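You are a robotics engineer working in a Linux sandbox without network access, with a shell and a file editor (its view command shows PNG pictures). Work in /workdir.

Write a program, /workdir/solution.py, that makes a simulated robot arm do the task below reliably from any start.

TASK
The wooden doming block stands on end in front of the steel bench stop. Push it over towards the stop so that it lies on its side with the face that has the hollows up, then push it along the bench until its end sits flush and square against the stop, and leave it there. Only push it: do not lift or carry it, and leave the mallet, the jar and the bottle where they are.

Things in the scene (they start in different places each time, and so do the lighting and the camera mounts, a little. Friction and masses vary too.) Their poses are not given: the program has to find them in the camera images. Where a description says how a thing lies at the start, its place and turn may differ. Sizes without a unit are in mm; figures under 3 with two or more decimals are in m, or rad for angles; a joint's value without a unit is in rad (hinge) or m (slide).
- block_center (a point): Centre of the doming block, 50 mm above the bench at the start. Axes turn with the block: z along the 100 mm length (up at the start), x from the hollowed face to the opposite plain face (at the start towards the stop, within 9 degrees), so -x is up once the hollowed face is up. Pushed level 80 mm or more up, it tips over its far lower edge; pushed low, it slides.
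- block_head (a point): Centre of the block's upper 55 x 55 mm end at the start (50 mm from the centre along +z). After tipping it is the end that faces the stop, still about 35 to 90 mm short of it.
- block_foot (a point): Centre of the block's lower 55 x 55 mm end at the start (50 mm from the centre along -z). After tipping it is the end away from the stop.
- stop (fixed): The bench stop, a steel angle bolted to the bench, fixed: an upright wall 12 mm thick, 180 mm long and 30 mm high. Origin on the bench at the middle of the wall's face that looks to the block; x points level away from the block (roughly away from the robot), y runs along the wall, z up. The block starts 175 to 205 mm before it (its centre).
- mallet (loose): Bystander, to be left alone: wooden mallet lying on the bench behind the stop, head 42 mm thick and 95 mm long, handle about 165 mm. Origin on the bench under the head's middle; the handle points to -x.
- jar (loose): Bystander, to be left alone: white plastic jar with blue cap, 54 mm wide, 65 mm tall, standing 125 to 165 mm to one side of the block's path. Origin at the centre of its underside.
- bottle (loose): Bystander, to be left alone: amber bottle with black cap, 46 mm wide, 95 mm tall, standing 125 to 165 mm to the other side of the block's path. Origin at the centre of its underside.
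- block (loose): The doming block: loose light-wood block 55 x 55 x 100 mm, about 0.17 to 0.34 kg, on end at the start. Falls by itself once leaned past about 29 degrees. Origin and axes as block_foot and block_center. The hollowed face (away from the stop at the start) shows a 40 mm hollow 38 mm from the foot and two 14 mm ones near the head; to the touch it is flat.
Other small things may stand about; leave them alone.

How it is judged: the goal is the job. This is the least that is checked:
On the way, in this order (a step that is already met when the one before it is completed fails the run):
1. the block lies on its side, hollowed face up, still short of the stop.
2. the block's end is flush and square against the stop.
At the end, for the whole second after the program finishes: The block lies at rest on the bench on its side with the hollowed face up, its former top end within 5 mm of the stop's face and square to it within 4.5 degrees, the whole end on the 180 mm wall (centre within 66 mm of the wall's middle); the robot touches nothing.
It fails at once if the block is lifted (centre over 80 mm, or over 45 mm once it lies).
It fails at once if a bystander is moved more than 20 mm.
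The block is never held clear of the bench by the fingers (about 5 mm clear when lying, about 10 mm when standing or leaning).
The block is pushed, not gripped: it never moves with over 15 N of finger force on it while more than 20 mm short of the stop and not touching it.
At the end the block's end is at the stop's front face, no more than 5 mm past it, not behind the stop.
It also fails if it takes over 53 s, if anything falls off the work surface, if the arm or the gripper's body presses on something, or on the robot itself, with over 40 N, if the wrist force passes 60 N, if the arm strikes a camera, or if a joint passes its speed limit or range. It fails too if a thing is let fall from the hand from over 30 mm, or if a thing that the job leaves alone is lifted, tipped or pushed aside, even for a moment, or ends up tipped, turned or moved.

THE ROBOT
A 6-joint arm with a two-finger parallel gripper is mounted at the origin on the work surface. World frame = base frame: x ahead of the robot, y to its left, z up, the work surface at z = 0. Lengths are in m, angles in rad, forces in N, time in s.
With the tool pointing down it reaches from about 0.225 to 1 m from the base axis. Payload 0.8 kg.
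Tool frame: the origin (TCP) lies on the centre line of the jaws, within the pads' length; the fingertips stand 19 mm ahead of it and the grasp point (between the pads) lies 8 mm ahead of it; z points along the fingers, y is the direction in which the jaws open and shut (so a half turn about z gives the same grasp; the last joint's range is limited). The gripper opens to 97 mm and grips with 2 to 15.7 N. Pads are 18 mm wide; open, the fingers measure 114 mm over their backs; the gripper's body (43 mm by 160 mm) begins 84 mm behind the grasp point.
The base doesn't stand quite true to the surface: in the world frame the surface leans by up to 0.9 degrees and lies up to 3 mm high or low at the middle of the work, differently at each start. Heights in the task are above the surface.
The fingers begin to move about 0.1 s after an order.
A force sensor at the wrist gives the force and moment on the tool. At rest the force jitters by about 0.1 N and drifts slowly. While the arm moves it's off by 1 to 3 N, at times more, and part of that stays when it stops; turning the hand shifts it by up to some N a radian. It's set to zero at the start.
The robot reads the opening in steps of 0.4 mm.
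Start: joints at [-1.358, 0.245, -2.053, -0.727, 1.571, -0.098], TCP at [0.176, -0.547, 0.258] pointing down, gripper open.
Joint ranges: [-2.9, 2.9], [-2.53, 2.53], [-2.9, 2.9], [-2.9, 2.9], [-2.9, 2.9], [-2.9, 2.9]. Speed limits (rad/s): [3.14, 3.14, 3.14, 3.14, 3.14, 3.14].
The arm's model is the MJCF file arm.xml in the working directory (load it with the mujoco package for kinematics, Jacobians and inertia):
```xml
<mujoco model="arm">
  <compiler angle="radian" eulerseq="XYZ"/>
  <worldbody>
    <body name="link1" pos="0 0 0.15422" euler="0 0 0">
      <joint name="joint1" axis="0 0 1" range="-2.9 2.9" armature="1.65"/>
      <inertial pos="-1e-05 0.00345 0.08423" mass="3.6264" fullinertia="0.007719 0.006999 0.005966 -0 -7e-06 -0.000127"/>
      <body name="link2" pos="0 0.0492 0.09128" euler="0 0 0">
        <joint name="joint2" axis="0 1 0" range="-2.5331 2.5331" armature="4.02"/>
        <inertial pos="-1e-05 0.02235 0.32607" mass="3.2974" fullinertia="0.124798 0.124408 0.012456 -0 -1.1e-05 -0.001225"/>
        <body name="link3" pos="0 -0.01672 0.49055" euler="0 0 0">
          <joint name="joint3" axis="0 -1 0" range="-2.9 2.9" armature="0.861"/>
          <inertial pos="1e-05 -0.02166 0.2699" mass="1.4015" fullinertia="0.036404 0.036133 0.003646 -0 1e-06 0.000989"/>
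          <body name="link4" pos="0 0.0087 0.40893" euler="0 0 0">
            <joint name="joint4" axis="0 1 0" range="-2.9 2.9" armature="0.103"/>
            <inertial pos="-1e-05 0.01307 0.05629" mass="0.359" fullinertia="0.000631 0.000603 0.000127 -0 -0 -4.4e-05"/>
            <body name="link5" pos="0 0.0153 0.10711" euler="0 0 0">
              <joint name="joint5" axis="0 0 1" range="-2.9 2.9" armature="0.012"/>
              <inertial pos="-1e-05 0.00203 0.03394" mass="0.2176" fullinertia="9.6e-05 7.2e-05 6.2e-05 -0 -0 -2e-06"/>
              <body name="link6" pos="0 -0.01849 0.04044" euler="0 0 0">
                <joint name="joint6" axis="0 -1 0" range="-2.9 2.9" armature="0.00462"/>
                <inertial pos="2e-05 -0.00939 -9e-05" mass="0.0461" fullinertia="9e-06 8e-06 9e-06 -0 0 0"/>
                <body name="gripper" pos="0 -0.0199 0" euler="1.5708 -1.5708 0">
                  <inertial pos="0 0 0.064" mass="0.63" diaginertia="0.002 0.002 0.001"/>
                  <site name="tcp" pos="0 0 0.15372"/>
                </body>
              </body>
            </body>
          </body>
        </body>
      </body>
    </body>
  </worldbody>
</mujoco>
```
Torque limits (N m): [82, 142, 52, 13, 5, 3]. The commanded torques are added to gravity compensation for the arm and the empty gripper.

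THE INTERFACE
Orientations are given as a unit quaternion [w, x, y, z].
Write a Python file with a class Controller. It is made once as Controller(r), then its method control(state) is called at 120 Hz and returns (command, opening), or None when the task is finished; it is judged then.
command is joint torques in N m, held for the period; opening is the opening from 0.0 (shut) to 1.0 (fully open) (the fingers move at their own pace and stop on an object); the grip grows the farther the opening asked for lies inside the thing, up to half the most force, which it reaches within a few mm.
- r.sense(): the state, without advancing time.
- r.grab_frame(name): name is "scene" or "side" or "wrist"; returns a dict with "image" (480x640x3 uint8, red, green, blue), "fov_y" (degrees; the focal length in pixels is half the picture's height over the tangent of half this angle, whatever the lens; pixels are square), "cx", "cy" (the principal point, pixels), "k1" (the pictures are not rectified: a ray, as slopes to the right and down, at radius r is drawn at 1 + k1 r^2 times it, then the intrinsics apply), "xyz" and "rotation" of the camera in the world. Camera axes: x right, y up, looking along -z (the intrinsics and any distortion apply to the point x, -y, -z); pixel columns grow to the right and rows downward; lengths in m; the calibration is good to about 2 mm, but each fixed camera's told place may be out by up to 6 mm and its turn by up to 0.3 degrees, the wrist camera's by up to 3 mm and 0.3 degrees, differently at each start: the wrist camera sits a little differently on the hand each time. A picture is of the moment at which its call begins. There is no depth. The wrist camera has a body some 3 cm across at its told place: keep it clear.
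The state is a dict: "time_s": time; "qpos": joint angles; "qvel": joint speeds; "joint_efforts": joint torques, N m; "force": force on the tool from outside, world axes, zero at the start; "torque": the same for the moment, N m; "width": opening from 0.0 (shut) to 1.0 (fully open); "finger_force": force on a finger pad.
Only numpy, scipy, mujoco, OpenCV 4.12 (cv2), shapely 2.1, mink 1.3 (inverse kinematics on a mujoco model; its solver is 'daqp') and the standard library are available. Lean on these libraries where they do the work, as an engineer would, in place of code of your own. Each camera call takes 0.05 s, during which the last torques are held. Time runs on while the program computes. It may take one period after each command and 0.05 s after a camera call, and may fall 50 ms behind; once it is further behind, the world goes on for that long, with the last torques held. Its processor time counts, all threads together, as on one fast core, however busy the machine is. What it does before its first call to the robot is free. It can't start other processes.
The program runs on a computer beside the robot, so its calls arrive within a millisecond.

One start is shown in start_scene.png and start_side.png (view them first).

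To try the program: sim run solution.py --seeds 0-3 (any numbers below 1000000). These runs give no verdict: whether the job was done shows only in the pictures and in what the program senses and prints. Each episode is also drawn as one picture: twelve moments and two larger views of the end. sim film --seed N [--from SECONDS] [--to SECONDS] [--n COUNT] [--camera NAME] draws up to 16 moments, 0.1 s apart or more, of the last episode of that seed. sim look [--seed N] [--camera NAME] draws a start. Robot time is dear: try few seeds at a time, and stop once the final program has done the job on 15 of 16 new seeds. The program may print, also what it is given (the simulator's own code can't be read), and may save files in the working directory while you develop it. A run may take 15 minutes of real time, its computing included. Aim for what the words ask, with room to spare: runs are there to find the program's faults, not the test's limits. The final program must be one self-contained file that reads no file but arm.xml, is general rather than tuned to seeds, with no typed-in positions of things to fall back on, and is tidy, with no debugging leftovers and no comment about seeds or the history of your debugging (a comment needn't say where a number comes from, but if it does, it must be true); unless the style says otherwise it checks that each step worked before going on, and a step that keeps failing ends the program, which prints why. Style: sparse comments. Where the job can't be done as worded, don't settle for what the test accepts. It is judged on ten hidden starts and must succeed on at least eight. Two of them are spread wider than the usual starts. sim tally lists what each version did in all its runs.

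```bash
cd /workdir; ls -la; cat arm.xml | head -5; sim --help; nproc
```

View /workdir/start_scene.png

View /workdir/start_side.png

```text
total 776
drwxr-xr-x  3 agent agent   4096 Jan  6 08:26 .
drwxr-xr-x 23 root  root    4096 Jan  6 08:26 ..
-rw-r--r--  1 agent agent   2066 Jan  1  1970 arm.xml
drwxr-xr-x  2 agent agent   4096 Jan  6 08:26 pics
-rw-r--r--  1 agent agent 383567 Jan  1  1970 start_scene.png
-rw-r--r--  1 agent agent 391526 Jan  1  1970 start_side.png
<mujoco model="arm">
  <compiler angle="radian" eulerseq="XYZ"/>
  <worldbody>
    <body name="link1" pos="0 0 0.15422" euler="0 0 0">
      <joint name="joint1" axis="0 0 1" range="-2.9 2.9" armature="1.65"/>
usage: sim [-h] {run,look,film,tally} ...

positional arguments:
  {run,look,film,tally}

options:
  -h, --help            show this help message and exit
4
```

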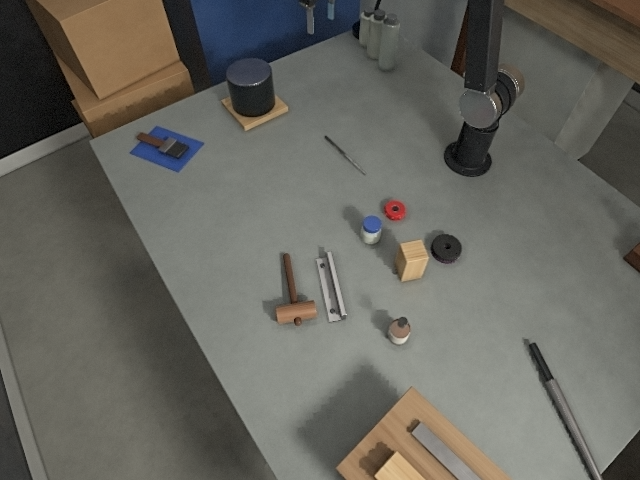

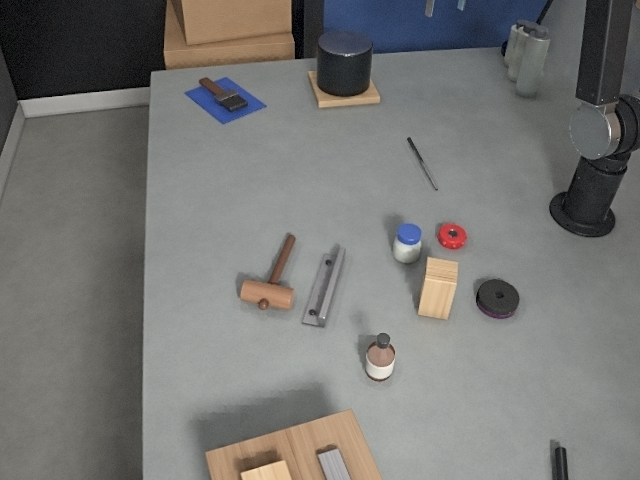

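```bash
cd /workdir; sim run -h; sim look -h; sim film -h; for s in 1 2 3; do sim look --seed $s; done; sim look --seed 1 --camera wrist; ls pics; python -c "import matplotlib, PIL"
```

```text
usage: sim run [-h] [--seeds SEEDS] [--film] program

positional arguments:
  program

options:
  -h, --help     show this help message and exit
  --seeds SEEDS
  --film
usage: sim look [-h] [--seed SEED] [--camera CAMERA]

options:
  -h, --help       show this help message and exit
  --seed SEED
  --camera CAMERA
usage: sim film [-h] [--seed SEED] [--from START] [--to STOP] [--n N]
                [--camera CAMERA]

options:
  -h, --help       show this help message and exit
  --seed SEED
  --from START
  --to STOP
  --n N
  --camera CAMERA
picture: /workdir/pics/look_1.png
picture: /workdir/pics/look_2.png
picture: /workdir/pics/look_3.png
picture: /workdir/pics/look_4.png
look_1.png
look_2.png
look_3.png
look_4.png
Traceback (most recent call last):
  File "<string>", line 1, in <module>
    import matplotlib, PIL
ModuleNotFoundError: No module named 'matplotlib'
```

View /workdir/pics/look_1.png

View /workdir/pics/look_2.png

View /workdir/pics/look_3.png

View /workdir/pics/look_4.png

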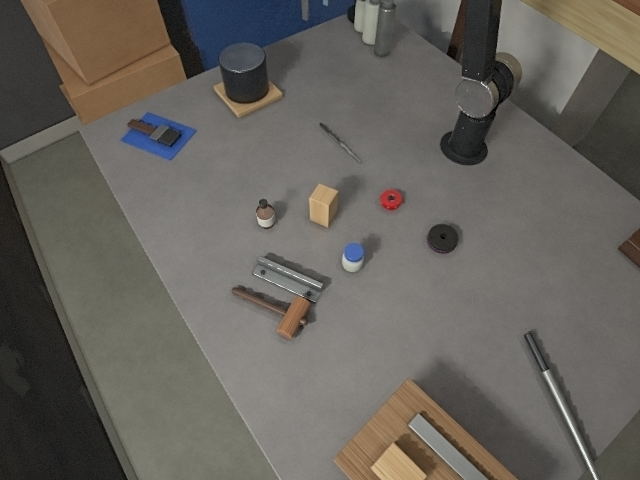

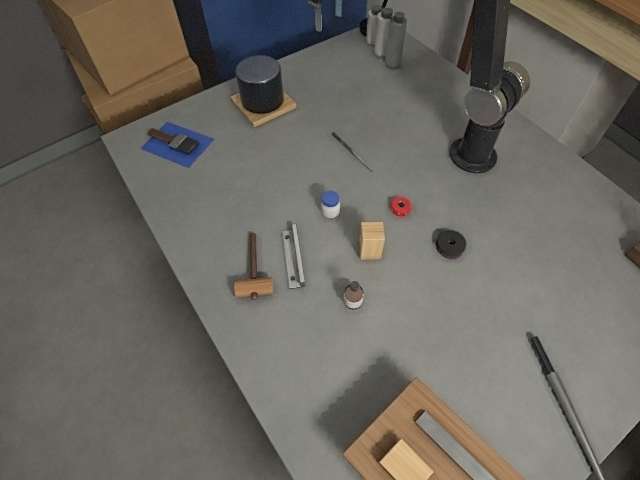

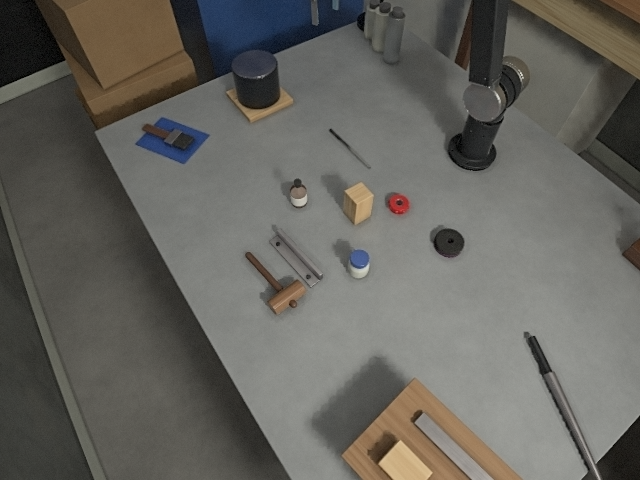

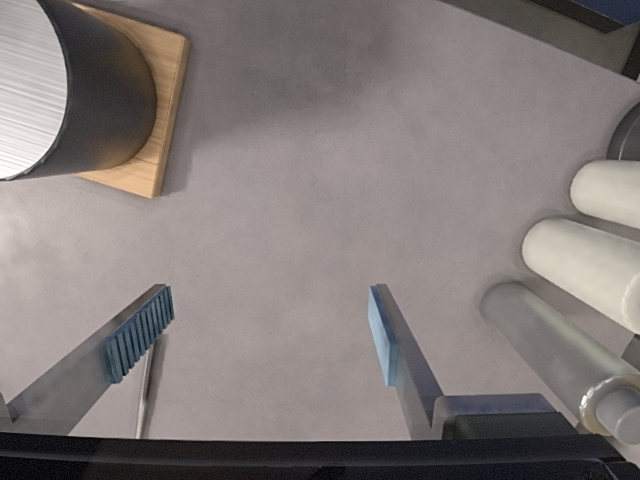

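```bash
cd /workdir; mkdir -p data; cat > probe.py <<'E'
import numpy as np, mujoco, pickle, time, os
from scipy.spatial.transform import Rotation as Rot
class Controller:
    def __init__(s,r):
        s.m=mujoco.MjModel.from_xml_path('arm.xml'); s.d=mujoco.MjData(s.m); s.r=r
        s.st=r.sense(); s.q=np.array(s.st['qpos']); s.qd=np.zeros(6); s.qdd=np.zeros(6); s.I=np.zeros(6); s.op=1.
        s.g=s.run(); s.log=[]; s.fr=[]
    def fk(s,q):
        s.d.qpos[:]=q; mujoco.mj_kinematics(s.m,s.d); mujoco.mj_comPos(s.m,s.d)
        return s.d.site_xpos[0].copy(), s.d.site_xmat[0].reshape(3,3).copy()
    def ik(s,p,R,q):
        q=q.copy(); J=np.zeros((6,6))
        for i in range(50):
            a,B=s.fk(q); e=np.r_[p-a,Rot.from_matrix(R@B.T).as_rotvec()]
            if np.abs(e).max()<1e-6:break
            mujoco.mj_jacSite(s.m,s.d,J[:3],J[3:],0); dq=np.linalg.solve(J.T@J+1e-5*np.eye(6),J.T@e); q+=dq/max(1,np.abs(dq).max()/.3)
        return q
    def mv(s,q1,T):
        q0=s.q.copy(); t0=s.st['time_s']
        while True:
            u=min(1,(s.st['time_s']-t0)/T); D=q1-q0
            s.q=q0+D*(10*u**3-15*u**4+6*u**5); s.qd=D*(30*u**2-60*u**3+30*u**4)/T; s.qdd=D*(60*u-180*u**2+120*u**3)/T**2
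            yield
            if u>=1:return
    def grab(s,n):
        f=s.r.grab_frame(n); f['name']=n; f['q']=np.array(s.st['qpos']); s.fr.append(f)
        p,R=s.fk(f['q'])
        print(n,{k:np.round(v,4).tolist() for k,v in f.items() if k not in('image','name','q')})
        if n=='wrist':
            C=np.array(f['rotation']); C=C.reshape(3,3) if C.size==9 else Rot.from_quat(np.roll(C,-1)).as_matrix()
            print('tool',p,R.round(3),'cam in tool',R.T@(f['xyz']-p),(R.T@C).round(3))
    def run(s):
        for n in('scene','side','wrist'):
            s.grab(n); yield
        s.op=0
        for p,yaw in(([.36,0,.30],0),([.52,0,.28],0)):
            R=Rot.from_euler('z',yaw).as_matrix()@np.diag([-1,1,-1.])
            p0,R0=s.fk(s.q)
            if R0[0,0]*np.cos(s.q[0])+R0[1,0]*np.sin(s.q[0])>0: R=R@np.diag([-1,-1,1])
            q=s.ik(np.array(p),R,np.r_[0,s.q[1:]]); print(q)
            yield from s.mv(q,2.2 if p[0]<.4 else 1); yield from s.mv(q,.5)
            s.grab('wrist'); yield
        s.grab('side'); yield
        pickle.dump((s.fr,s.log),open('data/p_%d.pkl'%(time.time()*1000),'wb'))
    def control(s,st):
        s.st=st
        try: next(s.g)
        except StopIteration: return None
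        q=np.array(st['qpos']);v=np.array(st['qvel'])
        s.fk(q); mujoco.mj_crb(s.m,s.d); s.d.qvel[:]=v; mujoco.mj_forward(s.m,s.d)
        M=np.zeros((6,6)); 
        for i in range(6): mujoco.mj_mulM(s.m,s.d,M[i],np.eye(6)[i])
        w=22; e=s.q-q; s.I+=e/120
        tau=M@(s.qdd+w*w*e+2*w*.9*(s.qd-v)+w*w*4*s.I)
        s.log.append(np.r_[st['time_s'],s.q,q,v,tau,st['force'],st['width']])
        return tau,s.op
E
sim run probe.py --seeds 0; ls data pics
```

```text
seed 0: ran (5.88 s)
  peaks (forces smoothed over 0.04 s; joint_speed as a share of its limit): {'wrist_N': 0.8, 'joint_speed': 0.33}
  printed:
    scene {'fov_y': 59.4191, 'cx': 322.3396, 'cy': 242.5894, 'k1': -0.0766, 'xyz': [0.8916, 0.4969, 0.9959], 'rotation': [0.2771, 0.0817, 0.2501, 0.9241]}
    side {'fov_y': 43.1259, 'cx': 319.0886, 'cy': 230.0299, 'k1': -0.1305, 'xyz': [0.7975, 0.8598, 0.8544], 'rotation': [0.0958, 0.0525, 0.4011, 0.9095]}
    wrist {'fov_y': 70.6147, 'cx': 321.813, 'cy': 239.024, 'k1': -0.0473, 'xyz': [0.1761, -0.6234, 0.3908], 'rotation': [-0.1535, 0.0207, -0.1337, 0.9788]}
    tool [ 0.17573927 -0.54696878  0.25673272] [[ 0.306 -0.952 -0.   ]
     [-0.952 -0.306  0.002]
     [-0.002 -0.    -1.   ]] cam in tool [ 0.07265065  0.02296714 -0.13417581] [[ 0.     0.964  0.266]
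     [ 1.    -0.     0.   ]
     [ 0.     0.266 -0.964]]
    [-0.1575393  -0.274821   -2.42979862 -0.58418187  1.5707927  -0.15754298]
    wrist {'fov_y': 70.6147, 'cx': 321.813, 'cy': 239.024, 'k1': -0.0473, 'xyz': [0.4326, -0.0223, 0.4341], 'rotation': [0.7019, -0.0951, 0.095, -0.6995]}
    tool [0.35983451 0.00038694 0.29992798] [[ 1.     0.003 -0.   ]
     [ 0.003 -1.     0.   ]
     [-0.    -0.    -1.   ]] cam in tool [ 0.07264637  0.02296331 -0.13417147] [[ 0.     0.964  0.266]
     [ 1.    -0.     0.   ]
     [ 0.     0.266 -0.964]]
    [-0.10882982  0.11130611 -2.15141104 -0.69192123  1.57079268 -0.10883349]
    wrist {'fov_y': 70.6147, 'cx': 321.813, 'cy': 239.024, 'k1': -0.0473, 'xyz': [0.5931, -0.0226, 0.4139], 'rotation': [0.7015, -0.0951, 0.0951, -0.6998]}
    tool [5.20318384e-01 1.69710398e-04 2.79759558e-01] [[ 1.     0.002 -0.   ]
     [ 0.002 -1.     0.   ]
     [-0.    -0.    -1.   ]] cam in tool [ 0.0726488   0.02296466 -0.13417956] [[ 0.     0.964  0.266]
     [ 1.    -0.     0.   ]
     [ 0.     0.266 -0.964]]
    side {'fov_y': 43.1259, 'cx': 319.0886, 'cy': 230.0299, 'k1': -0.1305, 'xyz': [0.7975, 0.8598, 0.8544], 'rotation': [0.0958, 0.0525, 0.4011, 0.9095]}
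seed 0 drawn, picture: /workdir/pics/film_1_0.png
1 run
data:
p_1799224033169.pkl

pics:
film_1_0.png
look_1.png
look_2.png
look_3.png
look_4.png
```

```bash
cd /workdir; cat > show.py <<'E'
import pickle,sys,cv2,numpy as np
fr,log=pickle.load(open(sys.argv[1],'rb'))
ims=[f['image'][:,:,::-1] for f in fr[2:]]
cv2.imwrite('o.png',np.vstack([np.hstack(ims[:2]),np.hstack(ims[2:4])]))
L=np.array(log); np.set_printoptions(precision=3,suppress=True,linewidth=200)
for l in L[::20]: print(l[0].round(2),(l[1:7]-l[7:13])*1000,l[19:25],l[25:29])
E
python show.py data/p_*.pkl
```

View /workdir/o.png

View /workdir/pics/film_1_0.png

```text
0.0 [0. 0. 0. 0. 0. 0.] [-0.139  0.157  0.154 -0.002 -0.     0.   ] [0.    0.    0.    0.999]
0.32 [ 2.432 -1.264 -0.909  0.351  0.066 -0.178] [  7.415 -10.633  -1.544   0.064   0.119  -0.005] [-0.574 -0.178  0.412  0.977]
0.48 [ 2.979 -3.256 -4.705  3.144  0.055 -1.319] [  8.453 -13.809  -4.708   0.577   0.135  -0.012] [-0.195 -0.563 -0.013  0.746]
0.65 [ 1.813 -1.819 -2.449  8.079  0.051 -4.209] [  9.625 -14.889  -4.528   0.958   0.156  -0.027] [-1.2    1.302  0.071  0.492]
0.82 [ 1.357 -0.89  -1.12   4.503  0.044 -9.004] [ 10.136 -15.437  -4.795   0.92    0.159  -0.055] [-3.234 -0.604  0.879  0.235]
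0.98 [  1.176  -0.45   -0.588   1.56    0.024 -15.557] [  9.895 -14.67   -4.838   0.916   0.153  -0.097] [-2.145 -1.708 -1.879  0.022]
1.15 [  1.083  -0.403  -0.279   0.32   -0.049 -23.348] [  9.213 -13.873  -4.74    0.914   0.137  -0.155] [ 0.449 -0.009 -0.161  0.004]
1.32 [  0.847  -0.119  -0.214   0.021  -0.059 -31.687] [  8.187 -13.053  -4.601   0.917   0.116  -0.228] [-3.289 -0.104 -1.071  0.004]
1.48 [  0.483   0.036   0.074  -0.292  -0.063 -32.543] [  6.636 -11.39   -4.314   0.902   0.092  -0.258] [-0.527  0.731  1.043  0.004]
1.65 [  0.019   0.247   0.343  -0.349  -0.066 -13.013] [ 5.449 -9.485 -3.926  0.869  0.069 -0.248] [-1.319  1.035  1.625  0.004]
1.82 [-0.468  0.33   0.532 -0.336 -0.069 -1.326] [ 4.211 -8.628 -3.521  0.83   0.048 -0.237] [-2.418  0.109 -1.15   0.004]
1.98 [-0.994  0.369  0.564 -0.335 -0.053  2.706] [ 3.141 -7.628 -3.314  0.81   0.034 -0.23 ] [-2.189 -0.911 -0.08   0.004]
2.15 [-1.223  0.443  0.401 -0.241 -0.033  2.735] [ 3.063 -7.436 -3.518  0.83   0.032 -0.228] [-2.745 -0.08  -0.767  0.004]
2.32 [-1.086  0.34   0.328 -0.115 -0.027  2.23 ] [ 4.053 -9.045 -3.569  0.829  0.045 -0.224] [-2.523 -0.538  0.091  0.004]
2.48 [-0.992  0.286  0.334 -0.09  -0.023  2.218] [ 4.129 -9.302 -3.604  0.826  0.044 -0.22 ] [-2.548 -0.961 -0.193  0.004]
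2.65 [-0.984  0.291  0.34  -0.087 -0.01   2.216] [ 3.651 -9.204 -3.507  0.819  0.039 -0.216] [-2.306 -0.846 -0.327  0.004]
2.82 [-0.994  0.29   0.333 -0.104 -0.022  2.222] [ 2.866 -7.988 -3.244  0.82   0.029 -0.212] [-2.285 -1.01  -0.315  0.004]
3.03 [-0.753  2.24   1.746 -0.63  -0.006  2.458] [ 2.688 15.473  1.503  0.458  0.035 -0.205] [-2.494 -1.04  -0.288  0.004]
3.2 [  1.916   6.477   8.421 -11.294   0.006   7.258] [ 5.192 24.012  6.93  -1.19   0.071 -0.175] [-3.505 -1.616 -0.32   0.004]
3.37 [  1.414   3.971   4.297 -12.947  -0.007  19.096] [ 5.366 19.125  5.336 -0.941  0.079 -0.112] [-2.807 -2.398 -0.132  0.004]
3.53 [ 0.486  1.747  1.657 -5.739 -0.006 34.051] [ 4.912 10.765  3.645 -0.806  0.076 -0.023] [-0.837 -0.817 -1.817  0.004]
3.7 [-0.137  0.229  0.454 -2.141 -0.018 45.884] [ 4.45   2.791  2.52  -0.789  0.067  0.075] [-1.8   -1.632  0.16   0.004]
3.87 [-0.391 -0.79  -0.456 -0.666 -0.006 50.684] [ 4.382  3.477  2.552 -0.79   0.07   0.168] [-1.718 -1.094 -0.429  0.004]
4.03 [-0.384 -1.026 -0.651 -0.003 -0.007 50.922] [ 4.632  9.21   3.706 -0.857  0.079  0.26 ] [-2.633 -0.865  0.118  0.004]
4.2 [-0.387 -1.037 -0.648 -0.015 -0.019 32.096] [ 4.226  7.679  3.429 -0.858  0.068  0.254] [-2.169 -1.052  0.236  0.004]
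4.37 [-0.387 -1.026 -0.641 -0.002 -0.006  9.381] [ 4.263  6.192  3.348 -0.87   0.073  0.241] [-2.558 -0.836 -0.583  0.004]
```

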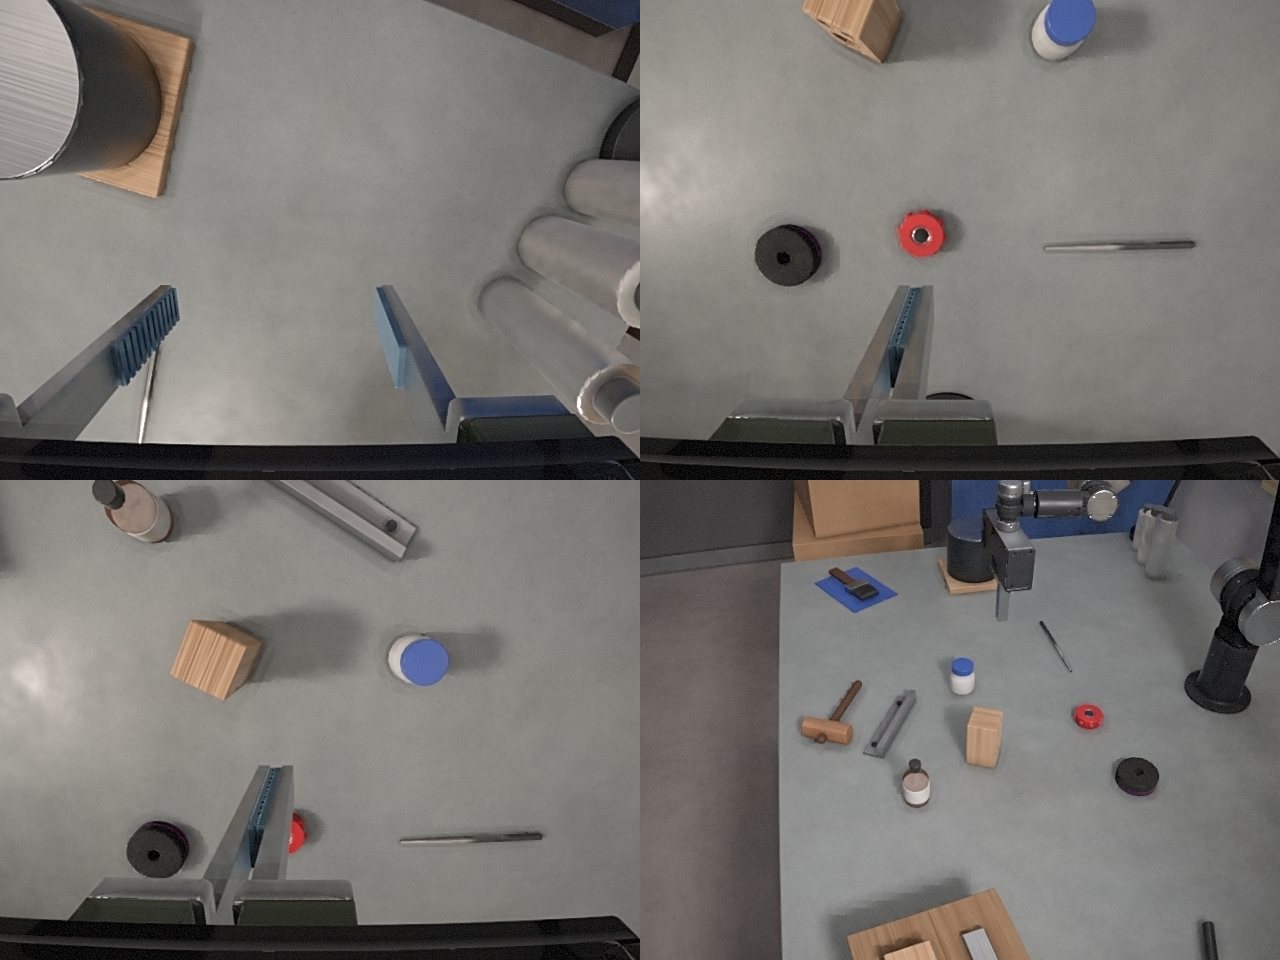

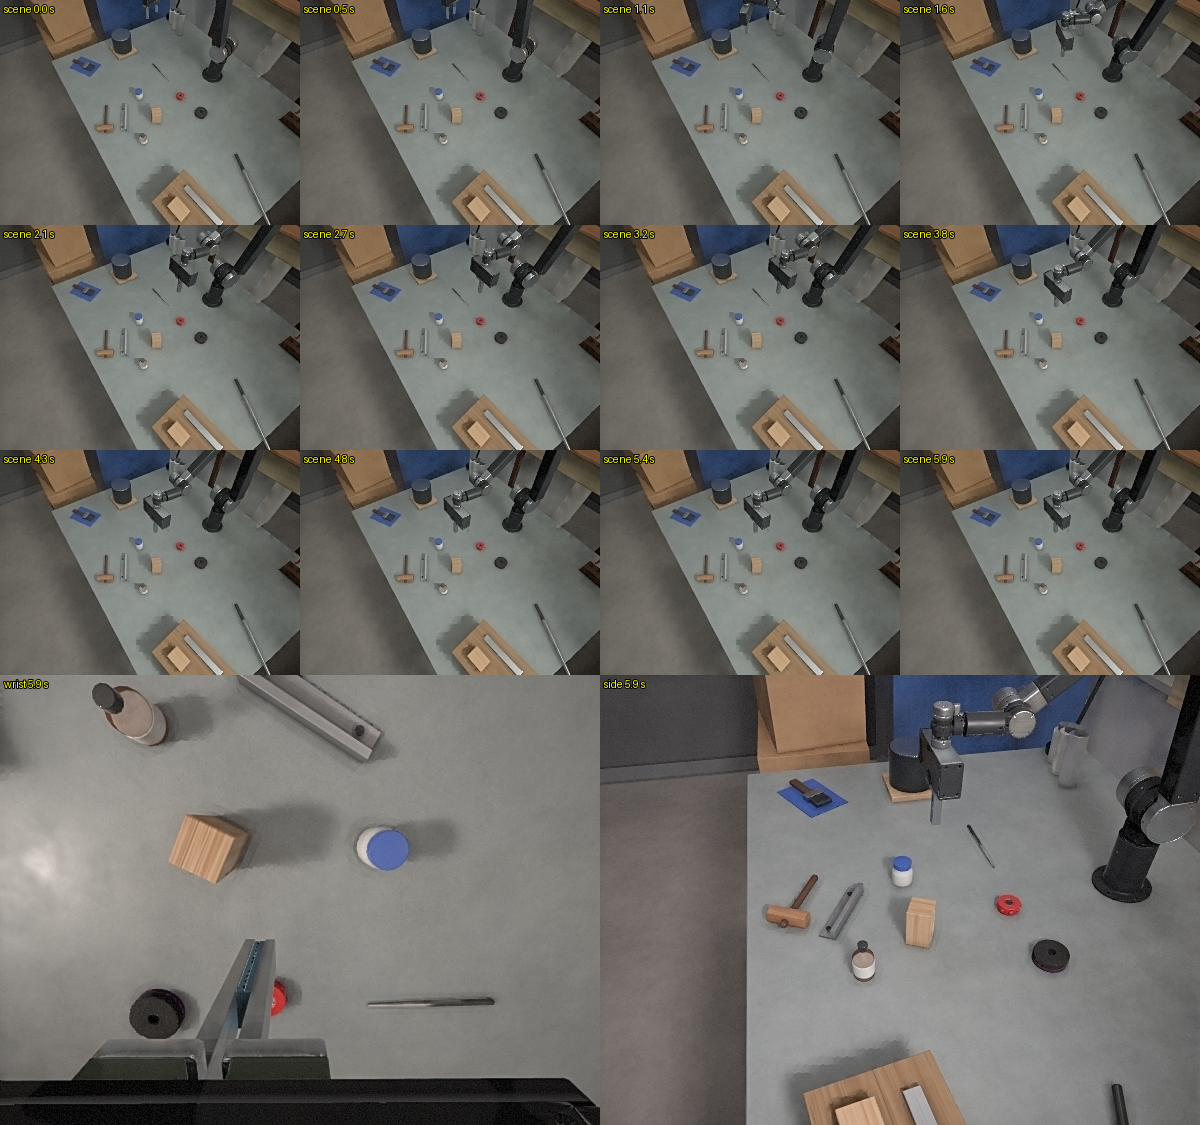

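```bash
cd /workdir; for s in $(seq 10 25); do sim look --seed $s --camera side >/dev/null; done; python -c "
import cv2,numpy as np
ims=[cv2.imread('pics/look_%d.png'%i)[110:430,170:590] for i in range(5,21)]
cv2.imwrite('o.png',np.vstack([np.hstack(ims[i:i+4]) for i in range(0,16,4)]))
import pickle,glob
fr,_=pickle.load(open(glob.glob('data/p_*')[0],'rb'))
a=cv2.resize(fr[5]['image'][0:160,300:460,::-1],None,fx=4,fy=4,interpolation=cv2.INTER_CUBIC)
b=cv2.resize(fr[4]['image'][0:160,270:430,::-1],None,fx=4,fy=4,interpolation=cv2.INTER_CUBIC)
cv2.imwrite('o2.png',np.hstack([a,b]))
"
```

View /workdir/o.png

View /workdir/o2.png

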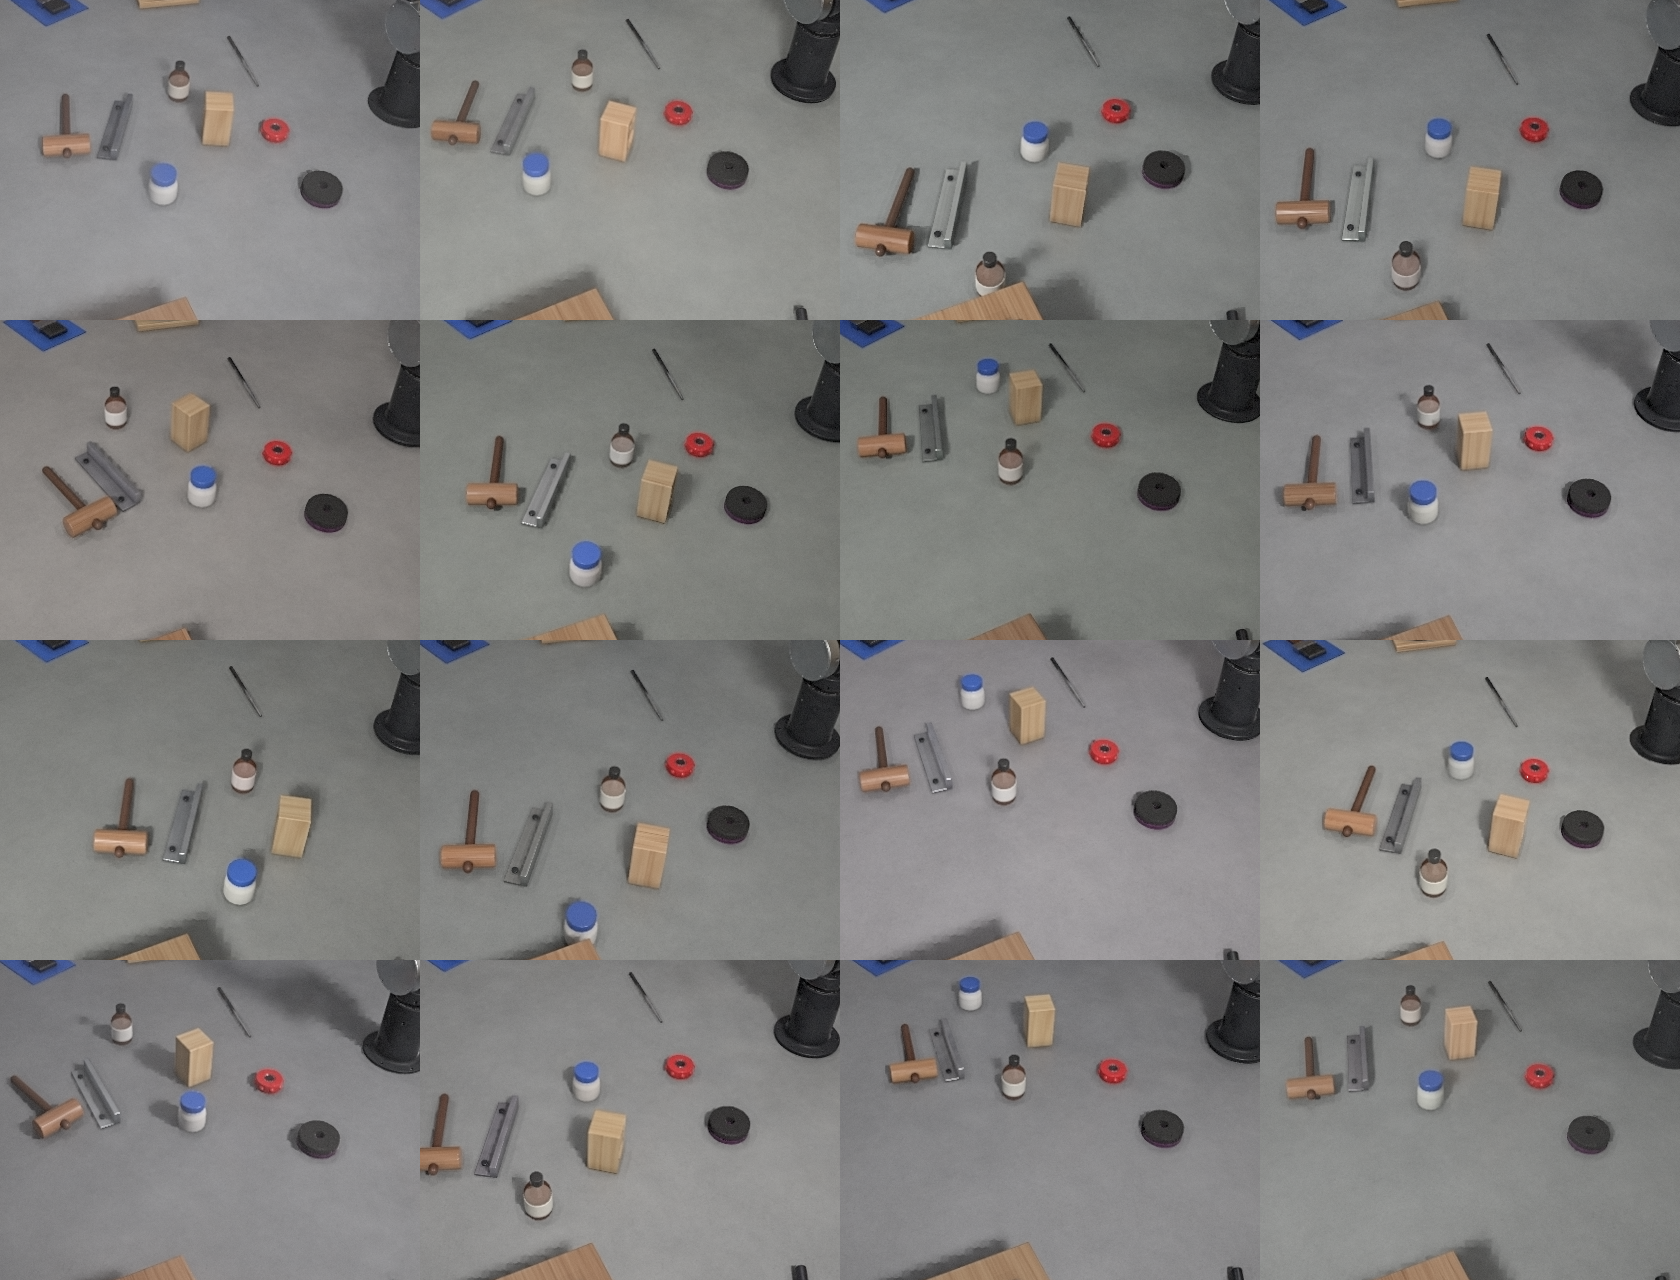

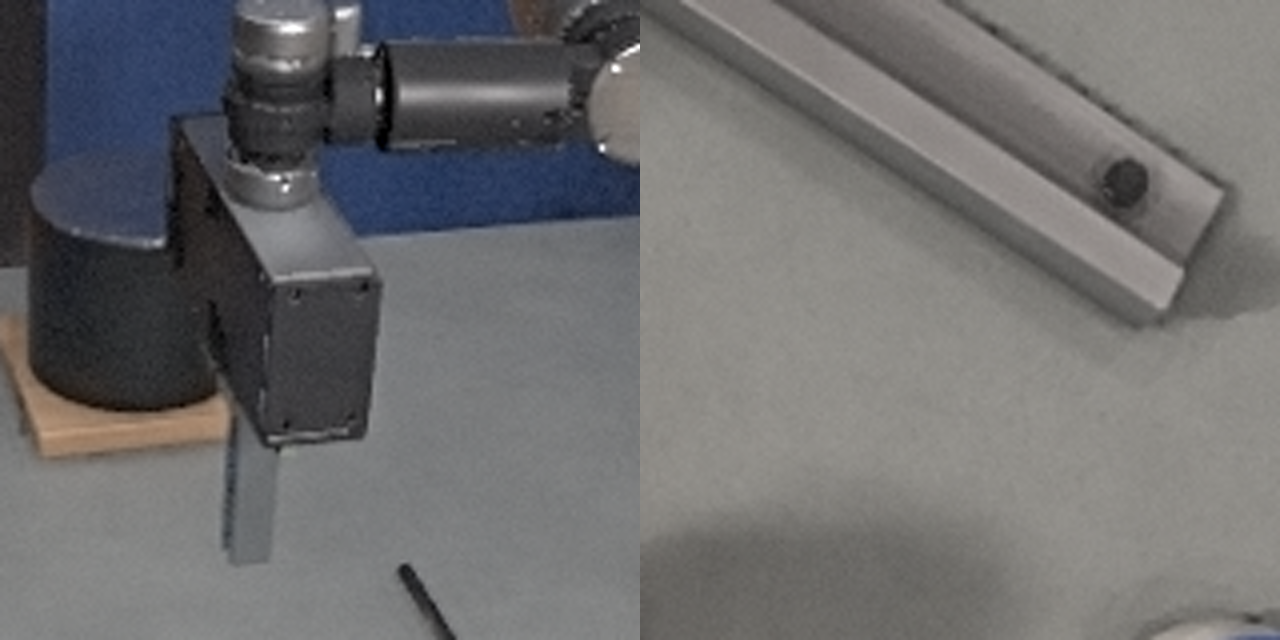

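```bash
cd /workdir; cat > meas.py <<'E'
import pickle,glob,numpy as np,cv2
from scipy.spatial.transform import Rotation as Rot
np.set_printoptions(precision=4,suppress=True)
fr,_=pickle.load(open(glob.glob('data/p_*')[0],'rb'))
def bp(f,u,v,z):
    F=240/np.tan(np.radians(f['fov_y'])/2); d=np.array([u-f['cx'],v-f['cy']])/F; a=d.copy()
    for i in range(9): a=d/(1+f['k1']*a@a)
    r=Rot.from_quat(np.roll(f['rotation'],-1)).apply([a[0],-a[1],-1]); return np.array(f['xyz'])+r*(z-f['xyz'][2])/r[2]
f=fr[4]; g=lambda x,y,z:bp(f,270+(x-640)/4-.375,y/4-.375,z)[:2]
A=g(1162,308,.03);B=g(695,12,.03); y=(B-A)/np.linalg.norm(B-A); x=np.array([y[1],-y[0]])
for n,p in dict(topback=g(1185,270,.03),bot=g(1143,325,0),fl=g(1225,192,.005),fl2=g(945,5,.005),bolt=g(1125,182,.01),boltedge=g(1150,182,.01)).items(): print(n,(p-A)@x,(p-A)@y)
print(A,x)
f=fr[3]
print([bp(f,u,v,.3-.019) for u,v in((258,286),(293,286))])
f=fr[2]
print([bp(f,u,v,.2567-.019) for u,v in((164,285),(176,289),(377,289),(389,286))])
im=fr[4]['image'].astype(int)
print(im[180,205],im[175,245],im[30,130],im[300,450],im[350,298],im[200,30])
E
python meas.py
```

```text
topback 0.01089460186582527 -0.0001471164548278416
bot 0.0014534642642244453 -0.0005817771620492362
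fl 0.04076887211393785 -0.0010773692166752761
fl2 0.04152803899575282 0.08922410031096946
bolt 0.027189291797821015 0.024204928302552997
boltedge 0.030657496713452623 0.01834725640275147
[ 0.6641 -0.1046] [ 0.8673 -0.4978]
[array([0.3663, 0.0087, 0.281 ]), array([ 0.3664, -0.0085,  0.281 ])]
[array([ 0.2301, -0.5366,  0.2377]), array([ 0.2239, -0.5364,  0.2377]), array([ 0.1297, -0.5669,  0.2377]), array([ 0.1246, -0.5702,  0.2377])]
[192 153 121] [116  94  77] [141 122 112] [137 135 130] [191  50  51] [211 204 196]
```

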